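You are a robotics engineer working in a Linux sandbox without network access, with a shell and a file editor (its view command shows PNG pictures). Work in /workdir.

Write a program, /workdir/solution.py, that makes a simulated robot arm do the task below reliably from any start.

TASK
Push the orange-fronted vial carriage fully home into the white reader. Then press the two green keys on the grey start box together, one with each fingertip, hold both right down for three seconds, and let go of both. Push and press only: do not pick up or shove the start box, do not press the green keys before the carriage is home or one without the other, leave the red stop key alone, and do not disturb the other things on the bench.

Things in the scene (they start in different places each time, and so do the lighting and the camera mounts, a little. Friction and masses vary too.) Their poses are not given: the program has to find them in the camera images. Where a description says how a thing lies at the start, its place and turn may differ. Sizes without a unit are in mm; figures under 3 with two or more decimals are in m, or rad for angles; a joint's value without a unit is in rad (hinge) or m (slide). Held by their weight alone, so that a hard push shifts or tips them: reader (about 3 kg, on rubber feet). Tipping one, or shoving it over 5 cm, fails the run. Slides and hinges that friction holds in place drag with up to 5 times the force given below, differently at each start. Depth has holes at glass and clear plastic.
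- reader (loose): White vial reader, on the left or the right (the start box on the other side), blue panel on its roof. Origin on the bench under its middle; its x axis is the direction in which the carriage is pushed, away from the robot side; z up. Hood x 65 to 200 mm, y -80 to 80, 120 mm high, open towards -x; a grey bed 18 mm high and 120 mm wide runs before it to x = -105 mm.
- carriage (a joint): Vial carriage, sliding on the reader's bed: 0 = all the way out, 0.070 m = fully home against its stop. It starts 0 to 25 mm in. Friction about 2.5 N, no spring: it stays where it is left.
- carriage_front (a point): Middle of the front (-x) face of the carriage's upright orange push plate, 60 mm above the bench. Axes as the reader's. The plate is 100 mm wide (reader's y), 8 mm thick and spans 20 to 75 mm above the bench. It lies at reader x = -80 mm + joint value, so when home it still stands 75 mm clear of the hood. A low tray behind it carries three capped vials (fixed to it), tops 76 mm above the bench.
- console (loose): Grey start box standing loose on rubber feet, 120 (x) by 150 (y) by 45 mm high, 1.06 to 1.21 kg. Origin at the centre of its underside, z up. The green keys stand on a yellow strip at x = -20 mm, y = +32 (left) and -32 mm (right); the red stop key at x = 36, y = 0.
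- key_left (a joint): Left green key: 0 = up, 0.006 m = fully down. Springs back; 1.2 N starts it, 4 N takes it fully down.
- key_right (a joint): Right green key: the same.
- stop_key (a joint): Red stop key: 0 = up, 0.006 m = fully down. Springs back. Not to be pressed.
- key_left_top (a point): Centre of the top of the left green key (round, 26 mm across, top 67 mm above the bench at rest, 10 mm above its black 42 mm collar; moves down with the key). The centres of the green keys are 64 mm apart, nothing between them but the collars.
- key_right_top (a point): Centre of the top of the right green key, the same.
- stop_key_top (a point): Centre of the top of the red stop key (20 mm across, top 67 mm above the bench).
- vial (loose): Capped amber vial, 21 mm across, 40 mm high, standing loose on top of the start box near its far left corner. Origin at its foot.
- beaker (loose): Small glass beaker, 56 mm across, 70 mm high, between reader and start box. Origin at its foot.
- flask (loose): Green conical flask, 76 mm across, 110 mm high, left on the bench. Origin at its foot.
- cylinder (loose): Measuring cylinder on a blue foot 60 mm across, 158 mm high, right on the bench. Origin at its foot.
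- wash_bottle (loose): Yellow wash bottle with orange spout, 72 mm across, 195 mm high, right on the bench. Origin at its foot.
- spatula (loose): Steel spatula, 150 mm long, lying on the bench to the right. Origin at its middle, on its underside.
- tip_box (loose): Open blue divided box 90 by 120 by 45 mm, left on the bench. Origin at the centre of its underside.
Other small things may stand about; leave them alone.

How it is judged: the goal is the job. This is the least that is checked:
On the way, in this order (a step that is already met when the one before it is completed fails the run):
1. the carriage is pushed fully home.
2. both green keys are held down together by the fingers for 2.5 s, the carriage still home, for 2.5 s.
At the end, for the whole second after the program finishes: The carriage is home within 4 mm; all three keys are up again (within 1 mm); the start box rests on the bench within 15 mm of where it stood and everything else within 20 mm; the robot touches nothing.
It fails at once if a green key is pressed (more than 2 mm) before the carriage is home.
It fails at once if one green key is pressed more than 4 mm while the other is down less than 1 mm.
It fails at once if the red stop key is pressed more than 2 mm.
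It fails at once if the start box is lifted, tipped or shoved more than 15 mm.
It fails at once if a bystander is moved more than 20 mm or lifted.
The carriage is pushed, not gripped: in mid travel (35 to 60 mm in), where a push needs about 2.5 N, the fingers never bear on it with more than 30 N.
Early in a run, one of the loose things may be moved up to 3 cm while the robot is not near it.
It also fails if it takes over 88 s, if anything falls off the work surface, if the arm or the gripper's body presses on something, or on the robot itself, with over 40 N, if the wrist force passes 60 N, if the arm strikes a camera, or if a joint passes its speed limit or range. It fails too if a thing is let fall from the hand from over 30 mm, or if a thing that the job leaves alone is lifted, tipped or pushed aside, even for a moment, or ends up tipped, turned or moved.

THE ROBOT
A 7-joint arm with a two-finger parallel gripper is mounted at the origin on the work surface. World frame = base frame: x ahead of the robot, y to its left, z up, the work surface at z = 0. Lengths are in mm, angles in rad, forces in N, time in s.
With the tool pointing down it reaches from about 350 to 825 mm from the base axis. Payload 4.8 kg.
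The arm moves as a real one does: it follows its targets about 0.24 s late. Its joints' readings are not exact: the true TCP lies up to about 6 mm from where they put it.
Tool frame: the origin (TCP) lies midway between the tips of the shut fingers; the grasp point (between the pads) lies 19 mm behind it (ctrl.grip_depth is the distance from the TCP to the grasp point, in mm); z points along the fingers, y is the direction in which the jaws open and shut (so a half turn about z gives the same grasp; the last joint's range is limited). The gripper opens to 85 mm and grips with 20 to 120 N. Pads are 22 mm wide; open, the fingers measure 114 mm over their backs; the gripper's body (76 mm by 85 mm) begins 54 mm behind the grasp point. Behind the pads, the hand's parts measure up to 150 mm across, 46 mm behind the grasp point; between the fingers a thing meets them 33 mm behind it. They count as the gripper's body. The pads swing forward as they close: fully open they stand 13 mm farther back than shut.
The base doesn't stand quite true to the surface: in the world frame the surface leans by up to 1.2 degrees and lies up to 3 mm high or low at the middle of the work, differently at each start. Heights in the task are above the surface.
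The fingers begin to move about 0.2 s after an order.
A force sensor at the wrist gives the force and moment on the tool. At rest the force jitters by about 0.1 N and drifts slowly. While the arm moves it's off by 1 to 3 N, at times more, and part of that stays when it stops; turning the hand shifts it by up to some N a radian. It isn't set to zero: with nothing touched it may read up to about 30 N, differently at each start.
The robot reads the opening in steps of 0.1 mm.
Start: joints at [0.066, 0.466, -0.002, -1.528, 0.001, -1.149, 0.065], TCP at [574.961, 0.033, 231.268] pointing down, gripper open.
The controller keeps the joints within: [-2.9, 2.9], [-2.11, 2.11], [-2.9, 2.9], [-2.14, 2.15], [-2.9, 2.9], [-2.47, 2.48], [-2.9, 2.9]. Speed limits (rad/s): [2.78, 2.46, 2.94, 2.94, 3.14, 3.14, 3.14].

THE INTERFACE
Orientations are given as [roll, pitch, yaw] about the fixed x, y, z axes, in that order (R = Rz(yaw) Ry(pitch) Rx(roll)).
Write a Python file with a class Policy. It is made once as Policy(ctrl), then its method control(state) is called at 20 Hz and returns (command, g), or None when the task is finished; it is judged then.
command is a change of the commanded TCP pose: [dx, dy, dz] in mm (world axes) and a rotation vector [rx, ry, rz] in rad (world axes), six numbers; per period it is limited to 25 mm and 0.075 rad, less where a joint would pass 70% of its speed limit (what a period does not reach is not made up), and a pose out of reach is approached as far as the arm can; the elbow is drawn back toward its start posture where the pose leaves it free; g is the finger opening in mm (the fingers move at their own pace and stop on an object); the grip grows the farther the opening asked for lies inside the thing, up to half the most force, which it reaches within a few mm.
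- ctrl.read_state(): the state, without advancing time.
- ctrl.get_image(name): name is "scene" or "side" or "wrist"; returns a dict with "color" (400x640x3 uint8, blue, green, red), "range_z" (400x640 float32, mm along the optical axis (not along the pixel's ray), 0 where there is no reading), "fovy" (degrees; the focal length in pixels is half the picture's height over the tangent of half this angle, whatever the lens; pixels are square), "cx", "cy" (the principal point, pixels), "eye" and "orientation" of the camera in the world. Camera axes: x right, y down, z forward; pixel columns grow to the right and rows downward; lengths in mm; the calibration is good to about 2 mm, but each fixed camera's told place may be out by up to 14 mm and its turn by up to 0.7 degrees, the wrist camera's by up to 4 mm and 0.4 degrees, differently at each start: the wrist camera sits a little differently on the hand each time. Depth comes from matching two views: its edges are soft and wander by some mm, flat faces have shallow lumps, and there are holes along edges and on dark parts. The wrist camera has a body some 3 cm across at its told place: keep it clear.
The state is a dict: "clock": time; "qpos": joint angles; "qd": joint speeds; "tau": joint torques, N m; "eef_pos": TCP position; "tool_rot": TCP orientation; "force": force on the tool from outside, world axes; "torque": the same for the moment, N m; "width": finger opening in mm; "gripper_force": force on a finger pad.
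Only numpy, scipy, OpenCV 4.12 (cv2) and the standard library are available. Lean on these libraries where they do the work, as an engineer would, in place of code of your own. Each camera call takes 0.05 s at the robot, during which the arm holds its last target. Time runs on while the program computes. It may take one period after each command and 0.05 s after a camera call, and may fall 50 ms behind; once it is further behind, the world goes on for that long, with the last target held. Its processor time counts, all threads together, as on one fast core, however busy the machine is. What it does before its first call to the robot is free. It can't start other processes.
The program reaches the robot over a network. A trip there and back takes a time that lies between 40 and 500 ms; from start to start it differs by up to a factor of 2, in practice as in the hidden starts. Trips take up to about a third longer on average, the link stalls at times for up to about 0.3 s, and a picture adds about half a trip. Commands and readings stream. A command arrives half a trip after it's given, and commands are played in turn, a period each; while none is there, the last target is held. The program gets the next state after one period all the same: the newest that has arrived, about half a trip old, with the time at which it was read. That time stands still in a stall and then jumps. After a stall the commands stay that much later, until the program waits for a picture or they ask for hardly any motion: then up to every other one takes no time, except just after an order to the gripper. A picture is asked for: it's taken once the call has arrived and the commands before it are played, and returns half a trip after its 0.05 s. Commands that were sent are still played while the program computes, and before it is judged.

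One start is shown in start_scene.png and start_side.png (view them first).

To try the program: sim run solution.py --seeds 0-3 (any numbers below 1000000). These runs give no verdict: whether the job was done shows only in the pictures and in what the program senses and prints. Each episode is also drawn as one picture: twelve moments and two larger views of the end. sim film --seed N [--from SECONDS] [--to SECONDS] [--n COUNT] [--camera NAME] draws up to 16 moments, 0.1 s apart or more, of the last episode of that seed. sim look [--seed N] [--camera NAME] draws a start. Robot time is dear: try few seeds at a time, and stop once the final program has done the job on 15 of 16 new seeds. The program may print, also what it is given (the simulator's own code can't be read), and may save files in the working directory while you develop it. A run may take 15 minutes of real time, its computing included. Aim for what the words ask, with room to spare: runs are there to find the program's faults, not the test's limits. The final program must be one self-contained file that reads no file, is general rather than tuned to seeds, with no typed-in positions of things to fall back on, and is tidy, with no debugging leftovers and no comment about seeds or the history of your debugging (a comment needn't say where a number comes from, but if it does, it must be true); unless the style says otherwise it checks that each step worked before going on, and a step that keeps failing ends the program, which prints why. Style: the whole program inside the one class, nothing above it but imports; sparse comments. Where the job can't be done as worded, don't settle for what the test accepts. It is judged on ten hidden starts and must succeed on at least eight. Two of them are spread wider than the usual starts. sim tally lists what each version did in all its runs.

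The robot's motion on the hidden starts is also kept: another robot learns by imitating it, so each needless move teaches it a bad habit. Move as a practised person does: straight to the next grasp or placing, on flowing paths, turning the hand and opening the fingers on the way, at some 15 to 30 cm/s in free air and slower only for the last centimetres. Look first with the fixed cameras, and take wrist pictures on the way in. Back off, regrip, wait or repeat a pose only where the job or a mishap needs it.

View /workdir/start_scene.png

View /workdir/start_side.png

```bash
cd /workdir; ls -la; sim --help; sim run --help; sim look --help; sim film --help; nproc; python3 -V
```

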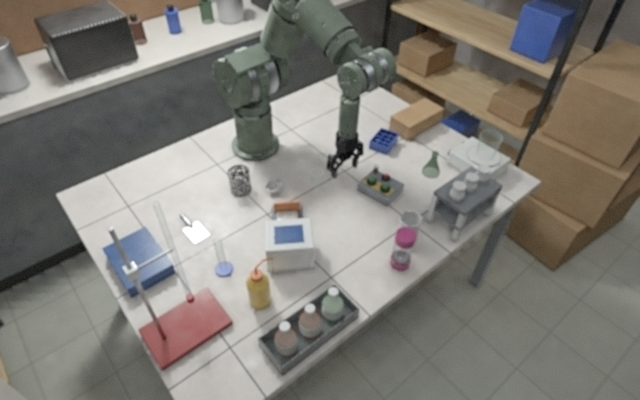

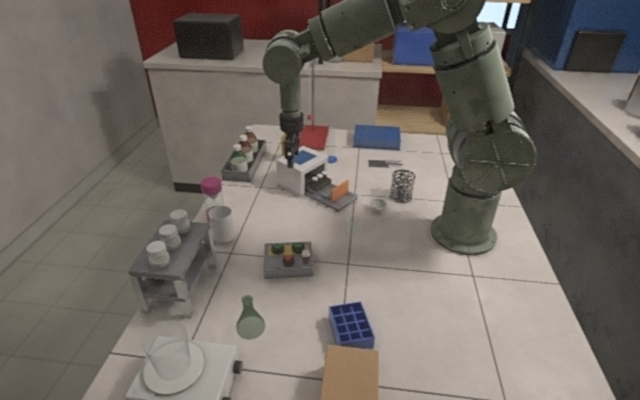

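```text
total 656
drwxr-xr-x  3 agent agent   4096 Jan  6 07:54 .
drwxr-xr-x 23 root  root    4096 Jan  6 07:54 ..
drwxr-xr-x  2 agent agent   4096 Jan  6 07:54 pics
-rw-r--r--  1 agent agent 334491 Jan  1  1970 start_scene.png
-rw-r--r--  1 agent agent 323524 Jan  1  1970 start_side.png
usage: sim [-h] {run,look,film,tally} ...

positional arguments:
  {run,look,film,tally}

options:
  -h, --help            show this help message and exit
usage: sim run [-h] [--seeds SEEDS] [--film] program

positional arguments:
  program

options:
  -h, --help     show this help message and exit
  --seeds SEEDS
  --film
usage: sim look [-h] [--seed SEED] [--camera CAMERA]

options:
  -h, --help       show this help message and exit
  --seed SEED
  --camera CAMERA
usage: sim film [-h] [--seed SEED] [--from START] [--to STOP] [--n N]
                [--camera CAMERA]

options:
  -h, --help       show this help message and exit
  --seed SEED
  --from START
  --to STOP
  --n N
  --camera CAMERA
4
Python 3.13.15
```

```bash
cd /workdir; mkdir -p d; cat > probe.py <<'E'
import numpy as np, pickle, time, os
class Policy:
    def __init__(s, ctrl):
        s.c=ctrl
        d={'st':ctrl.read_state()}
        for n in ('scene','side','wrist'):
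            d[n]=ctrl.get_image(n); print(n, ctrl.read_state()['clock'])
        k=len(os.listdir('/workdir/d'))
        pickle.dump(d,open(f'/workdir/d/p{k}_{os.getpid()}.pkl','wb'))
        print(k,d['st'], ctrl.grip_depth, [a for a in dir(ctrl) if a[0]!='_'])
        for n in ('scene','side','wrist'): print({a:b for a,b in d[n].items() if a not in('color','range_z')})
    def control(s,st): return None
E
sim run probe.py --seeds 0-5; ls d pics
```

```text
seed 0: ran (1.95 s)
  peaks (forces smoothed over 0.04 s; joint_speed as a share of its limit): {'wrist_N': 0.03, 'joint_speed': 0.0}
  printed:
    scene 0.1583
    side 0.375
    wrist 0.6
    0 {'clock': 0.0, 'qpos': array([ 6.63853570e-02,  4.66207870e-01, -1.47204285e-03, -1.52818199e+00,
            8.63047212e-04, -1.14877069e+00,  6.46499678e-02]), 'qd': array([-0.00342125, -0.0014806 , -0.00282973, -0.00018102,  0.00166375,
            0.00527435,  0.00058853]), 'tau': array([-8.26209749e-01, -9.69369537e+01, -4.88765105e+00,  3.81882945e+01,
           -1.25088552e+00,  2.95707689e-02,  4.12049797e-03]), 'eef_pos': array([5.74501361e+02, 8.75117090e-02, 2.30600619e+02]), 'tool_rot': array([-3.14156903e+00,  1.57216468e-03,  1.03825685e-04]), 'force': array([ 2.25553704,  4.13692272, -6.91670075]), 'torque': array([ 0.07290093, -0.05840288, -0.01401658]), 'gripper_force': 0.0, 'width': 85.43199999999999} 18.700000000000003 ['MotionError', 'get_image', 'grip_depth', 'read_state']
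    {'fovy': 48.375200308840625, 'cx': 318.1620662565961, 'cy': 197.9086957585531, 'eye': array([1399.70658834, -797.00310552, 1298.05804351]), 'orientation': array([-2.3661796 , -0.01202478,  0.87691937])}
    {'fovy': 51.88831335155241, 'cx': 313.02008282644226, 'cy': 200.45688618126792, 'eye': array([ 360.90796222, 1138.67602761,  866.94043328]), 'orientation': array([-2.16810939, -0.02117583, -3.00341382])}
    {'fovy': 60.32783455071804, 'cx': 320.71166303355164, 'cy': 196.70950585630177, 'eye': array([654.3402774 ,  -8.39756177, 373.3239191 ]), 'orientation': array([ 2.82283731e+00,  1.50655381e-04, -1.57041228e+00])}
seed 1: ran (2.09 s)
  peaks (forces smoothed over 0.04 s; joint_speed as a share of its limit): {'wrist_N': 0.01, 'joint_speed': 0.0}
  printed:
    scene 0.2
    side 0.4333
    wrist 0.6833
    1 {'clock': 0.0, 'qpos': array([ 6.64111116e-02,  4.66224207e-01, -1.52474465e-03, -1.52822029e+00,
            8.70949286e-04, -1.14868865e+00,  6.45863755e-02]), 'qd': array([-0.0029389 , -0.00017824,  0.00369512,  0.00271927,  0.00199403,
            0.00262648,  0.00153486]), 'tau': array([-3.93307875e-01, -9.51948774e+01, -4.38070649e+00,  2.76371314e+01,
           -1.22154367e+00,  8.76989136e-02,  4.05907319e-03]), 'eef_pos': array([5.74503772e+02, 7.52648098e-02, 2.30580260e+02]), 'tool_rot': array([-3.14158365e+00,  1.54371912e-03,  1.42788936e-04]), 'force': array([ 0.56129321, -4.08517692, -1.78737799]), 'torque': array([-0.00633652,  0.01352655, -0.0590027 ]), 'gripper_force': 0.0, 'width': 85.43199999999999} 18.700000000000003 ['MotionError', 'get_image', 'grip_depth', 'read_state']
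    {'fovy': 48.375200308840625, 'cx': 318.1620662565961, 'cy': 197.9086957585531, 'eye': array([1426.20884331, -800.21189561, 1243.64534459]), 'orientation': array([-2.34555005e+00,  1.12446749e-03,  8.67841423e-01])}
    {'fovy': 51.88831335155241, 'cx': 313.02008282644226, 'cy': 200.45688618126792, 'eye': array([ 374.76036251, 1162.70142767,  867.27569858]), 'orientation': array([-2.15893668e+00, -1.53832483e-03, -3.03357339e+00])}
    {'fovy': 60.32783455071804, 'cx': 320.71166303355164, 'cy': 196.70950585630177, 'eye': array([654.33600809,  -8.40751958, 373.33186858]), 'orientation': array([ 2.82284136e+00,  1.46219450e-04, -1.57042485e+00])}
seed 2: ran (2.05 s)
  peaks (forces smoothed over 0.04 s; joint_speed as a share of its limit): {'wrist_N': 0.02, 'joint_speed': 0.0}
  printed:
    scene 0.2333
    side 0.45
    wrist 0.7
    2 {'clock': 0.0, 'qpos': array([ 6.64620256e-02,  4.66241316e-01, -1.49418531e-03, -1.52818331e+00,
            8.37456192e-04, -1.14865885e+00,  6.46078758e-02]), 'qd': array([ 0.00212818,  0.00121818,  0.00211277, -0.00296957,  0.00149734,
            0.00085764,  0.00047286]), 'tau': array([-9.19285360e-01, -9.73418922e+01, -5.00771379e+00,  3.81012714e+01,
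           -1.25514447e+00,  1.63929390e-02, -7.12764176e-04]), 'eef_pos': array([5.74536702e+02, 1.12762205e-01, 2.30583856e+02]), 'tool_rot': array([3.14158805e+00, 1.49309164e-03, 2.13270102e-04]), 'force': array([-0.17041283, -1.44051011, -5.97333675]), 'torque': array([ 0.10404694, -0.00432988, -0.00402397]), 'gripper_force': 0.0, 'width': 85.43199999999999} 18.700000000000003 ['MotionError', 'get_image', 'grip_depth', 'read_state']
    {'fovy': 48.375200308840625, 'cx': 318.1620662565961, 'cy': 197.9086957585531, 'eye': array([1411.48397584, -787.64004092, 1274.21514737]), 'orientation': array([-2.37032269e+00, -1.30202112e-03,  8.75840147e-01])}
    {'fovy': 51.88831335155241, 'cx': 313.02008282644226, 'cy': 200.45688618126792, 'eye': array([ 355.73840107, 1158.16020042,  905.18516746]), 'orientation': array([-2.18013727,  0.00696796, -2.99877488])}
    {'fovy': 60.32783455071804, 'cx': 320.71166303355164, 'cy': 196.70950585630177, 'eye': array([654.33970999,  -8.39855724, 373.32672238]), 'orientation': array([ 2.82283639e+00,  1.51717768e-04, -1.57040960e+00])}
seed 3: ran (2.02 s)
  peaks (forces smoothed over 0.04 s; joint_speed as a share of its limit): {'wrist_N': 0.01, 'joint_speed': 0.0}
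  printed:
    scene 0.175
    side 0.3917
    wrist 0.6583
    3 {'clock': 0.0, 'qpos': array([ 6.64159924e-02,  4.66247814e-01, -1.52865346e-03, -1.52818108e+00,
            9.14107150e-04, -1.14869886e+00,  6.46177115e-02]), 'qd': array([ 3.41401089e-04,  1.88602678e-03, -7.75289792e-04, -2.01807524e-03,
            1.10917065e-04, -1.67597722e-03,  1.14418943e-05]), 'tau': array([ 1.17302170e-01, -9.89445257e+01, -4.86153133e+00,  2.70592261e+01,
           -1.21859190e+00, -3.68676089e-02,  5.02012846e-03]), 'eef_pos': array([5.74515635e+02, 9.10619745e-02, 2.30578800e+02]), 'tool_rot': array([-3.14154587e+00,  1.54075522e-03,  9.51872961e-05]), 'force': array([1.99561827, 0.08934735, 0.37655371]), 'torque': array([-0.00309417, -0.03341186, -0.00335372]), 'gripper_force': 0.0, 'width': 85.43199999999999} 18.700000000000003 ['MotionError', 'get_image', 'grip_depth', 'read_state']
    {'fovy': 48.375200308840625, 'cx': 318.1620662565961, 'cy': 197.9086957585531, 'eye': array([1392.21263864, -790.96069973, 1295.08332743]), 'orientation': array([-2.39432643, -0.01158561,  0.88379688])}
    {'fovy': 51.88831335155241, 'cx': 313.02008282644226, 'cy': 200.45688618126792, 'eye': array([ 322.98063539, 1174.84857485,  856.86257204]), 'orientation': array([-2.12603076,  0.01311444, -3.0121811 ])}
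    {'fovy': 60.32783455071804, 'cx': 320.71166303355164, 'cy': 196.70950585630177, 'eye': array([654.3435649 ,  -8.40770761, 373.31890668]), 'orientation': array([ 2.82283364e+00,  1.48498236e-04, -1.57042541e+00])}
seed 4: ran (2.28 s)
  peaks (forces smoothed over 0.04 s; joint_speed as a share of its limit): {'wrist_N': 0.01, 'joint_speed': 0.0}
  printed:
    scene 0.2417
    side 0.6167
    wrist 0.9
    4 {'clock': 0.0, 'qpos': array([ 6.64141881e-02,  4.66230396e-01, -1.51372760e-03, -1.52816761e+00,
            8.77059969e-04, -1.14870709e+00,  6.45480533e-02]), 'qd': array([-1.01054103e-03, -1.52372613e-03, -1.50232168e-03,  5.22481286e-04,
            1.29468168e-03,  3.94644069e-04, -2.19121996e-05]), 'tau': array([-7.30115464e-02, -7.29859727e+01, -4.34574895e+00,  3.84509475e+01,
           -1.21562480e+00,  7.65990689e-02, -1.65871223e-03]), 'eef_pos': array([5.74524963e+02, 8.67034155e-02, 2.30594872e+02]), 'tool_rot': array([-3.14157128e+00,  1.51640488e-03,  1.91573931e-04]), 'force': array([-5.07707113, -0.51321325, -1.48482295]), 'torque': array([ 0.00828706,  0.13126518, -0.01388343]), 'gripper_force': 0.0, 'width': 85.43199999999999} 18.700000000000003 ['MotionError', 'get_image', 'grip_depth', 'read_state']
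    {'fovy': 48.375200308840625, 'cx': 318.1620662565961, 'cy': 197.9086957585531, 'eye': array([1429.66842014, -756.33255597, 1285.03927194]), 'orientation': array([-2.35340501,  0.02151508,  0.88829534])}
    {'fovy': 51.88831335155241, 'cx': 313.02008282644226, 'cy': 200.45688618126792, 'eye': array([ 386.03379542, 1134.96666524,  881.55979947]), 'orientation': array([-2.16950967, -0.0214926 , -3.04065206])}
    {'fovy': 60.32783455071804, 'cx': 320.71166303355164, 'cy': 196.70950585630177, 'eye': array([654.33758194,  -8.41074571, 373.32944093]), 'orientation': array([ 2.82283874e+00,  1.45165756e-04, -1.57042963e+00])}
seed 5: ran (2.49 s)
  peaks (forces smoothed over 0.04 s; joint_speed as a share of its limit): {'wrist_N': 0.02, 'joint_speed': 0.0}
  printed:
    scene 0.4083
    side 0.775
    wrist 1.0917
    5 {'clock': 0.0, 'qpos': array([ 6.64383562e-02,  4.66204502e-01, -1.51063365e-03, -1.52823745e+00,
            8.85861992e-04, -1.14874501e+00,  6.45384694e-02]), 'qd': array([-0.00173206, -0.00296231,  0.00106397, -0.00029874,  0.00149456,
           -0.00398702, -0.00197145]), 'tau': array([-1.26196889e+00, -9.69666261e+01, -5.08059006e+00,  2.73589394e+01,
           -1.27037714e+00,  2.76443636e-02,  5.89902096e-03]), 'eef_pos': array([5.74477033e+02, 1.02148824e-01, 2.30583520e+02]), 'tool_rot': array([-3.14156713e+00,  1.59871434e-03,  2.24435126e-04]), 'force': array([ 0.86420551, -4.8358461 , -0.97537102]), 'torque': array([-0.33154997, -0.07207657,  0.08556122]), 'gripper_force': 0.0, 'width': 85.43199999999999} 18.700000000000003 ['MotionError', 'get_image', 'grip_depth', 'read_state']
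    {'fovy': 48.375200308840625, 'cx': 318.1620662565961, 'cy': 197.9086957585531, 'eye': array([1409.86571455, -811.6439236 , 1272.24861075]), 'orientation': array([-2.36318594, -0.02238472,  0.88800541])}
    {'fovy': 51.88831335155241, 'cx': 313.02008282644226, 'cy': 200.45688618126792, 'eye': array([ 339.3601019 , 1142.42989395,  895.9118639 ]), 'orientation': array([-2.16792854,  0.02616586, -3.02208022])}
    {'fovy': 60.32783455071804, 'cx': 320.71166303355164, 'cy': 196.70950585630177, 'eye': array([654.33914591,  -8.39370222, 373.32685439]), 'orientation': array([ 2.82283763e+00,  1.52762542e-04, -1.57040302e+00])}
6 run
d:
p0_882.pkl
p1_888.pkl
p2_885.pkl
p3_886.pkl
p4_1415.pkl
p5_1417.pkl

pics:
```

```bash
cd /workdir; cat > v.py <<'E'
import numpy as np, pickle, cv2, glob
from scipy.spatial.transform import Rotation as Ro
def cloud(im):
    z=im['range_z']; f=200/np.tan(np.radians(im['fovy'])/2)
    v,u=np.mgrid[:400,:640]
    P=np.dstack([(u-im['cx'])/f*z,(v-im['cy'])/f*z,z])
    return P@Ro.from_euler('xyz',im['orientation']).as_matrix().T+im['eye']
if __name__=='__main__':
  D=[pickle.load(open(f,'rb')) for f in sorted(glob.glob('d/p*.pkl'))]
  for n in ('scene','side','wrist'):
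    I=[d[n]['color'] for d in D]
    cv2.imwrite(f'pics/{n}.png',np.vstack([np.hstack(I[i:i+2]) for i in (0,2,4)]))
    I=[]
    for d in D:
        h=cv2.applyColorMap(np.clip((cloud(d[n])[...,2]+20)*1.6,0,255).astype('u1'),cv2.COLORMAP_TURBO); h[d[n]['range_z']==0]=0; I.append(h)
    cv2.imwrite(f'pics/{n}_h.png',np.vstack([np.hstack(I[i:i+2]) for i in (0,2,4)]))
E
python3 v.py
```

View /workdir/pics/scene.png

View /workdir/pics/side.png

View /workdir/pics/wrist.png

View /workdir/pics/side_h.png

View /workdir/pics/scene_h.png

View /workdir/pics/wrist_h.png

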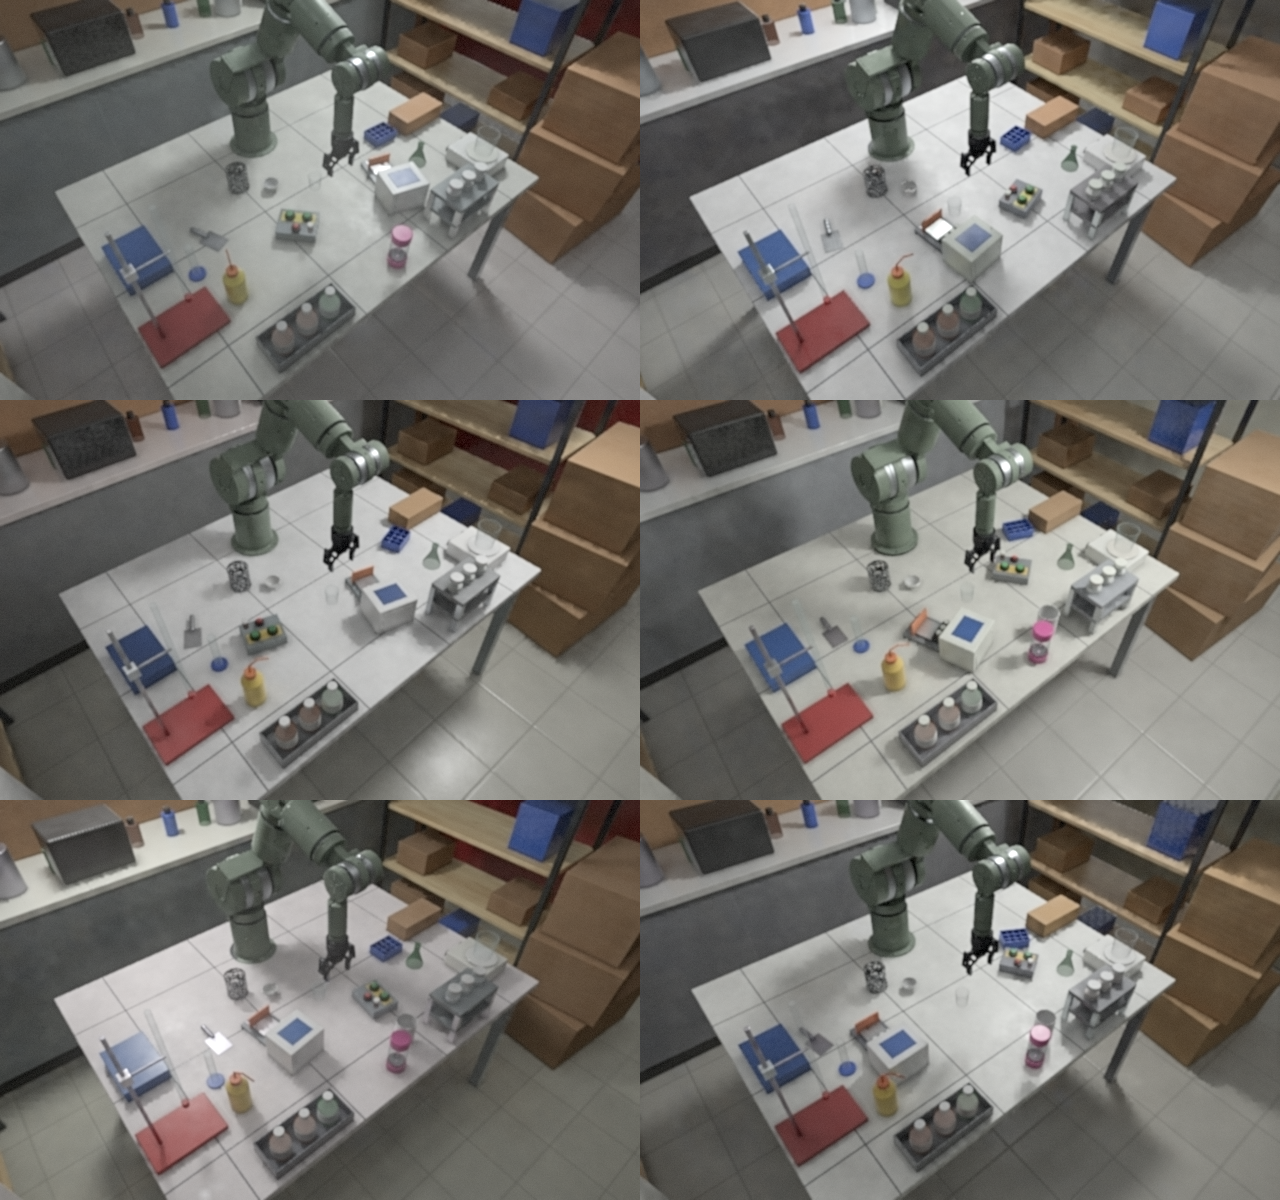

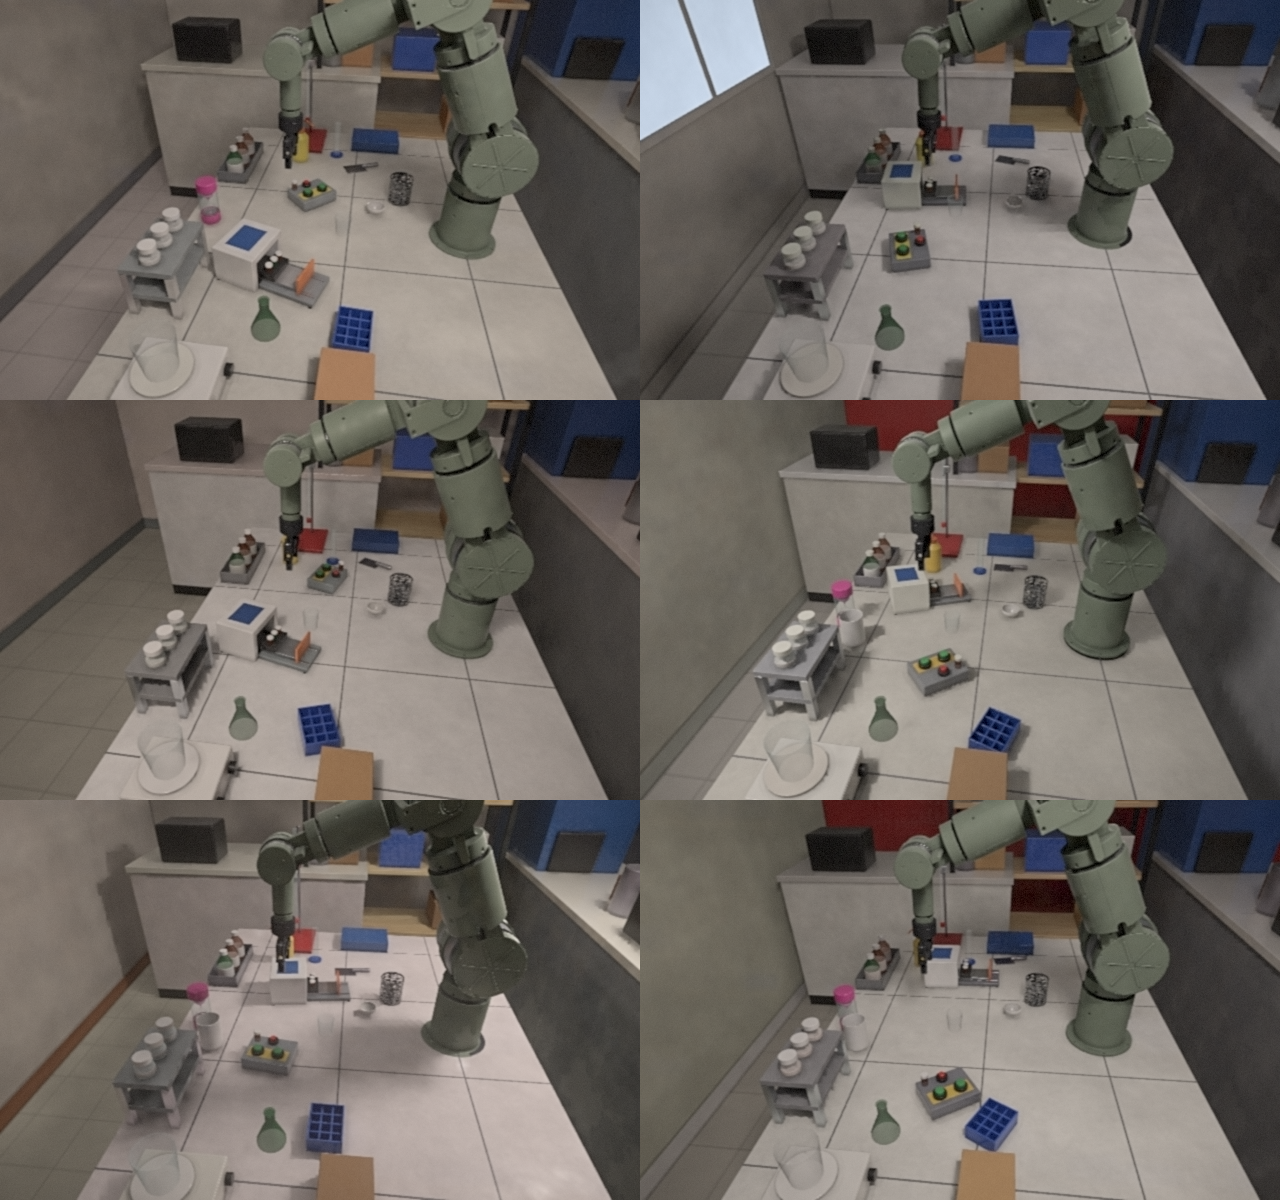

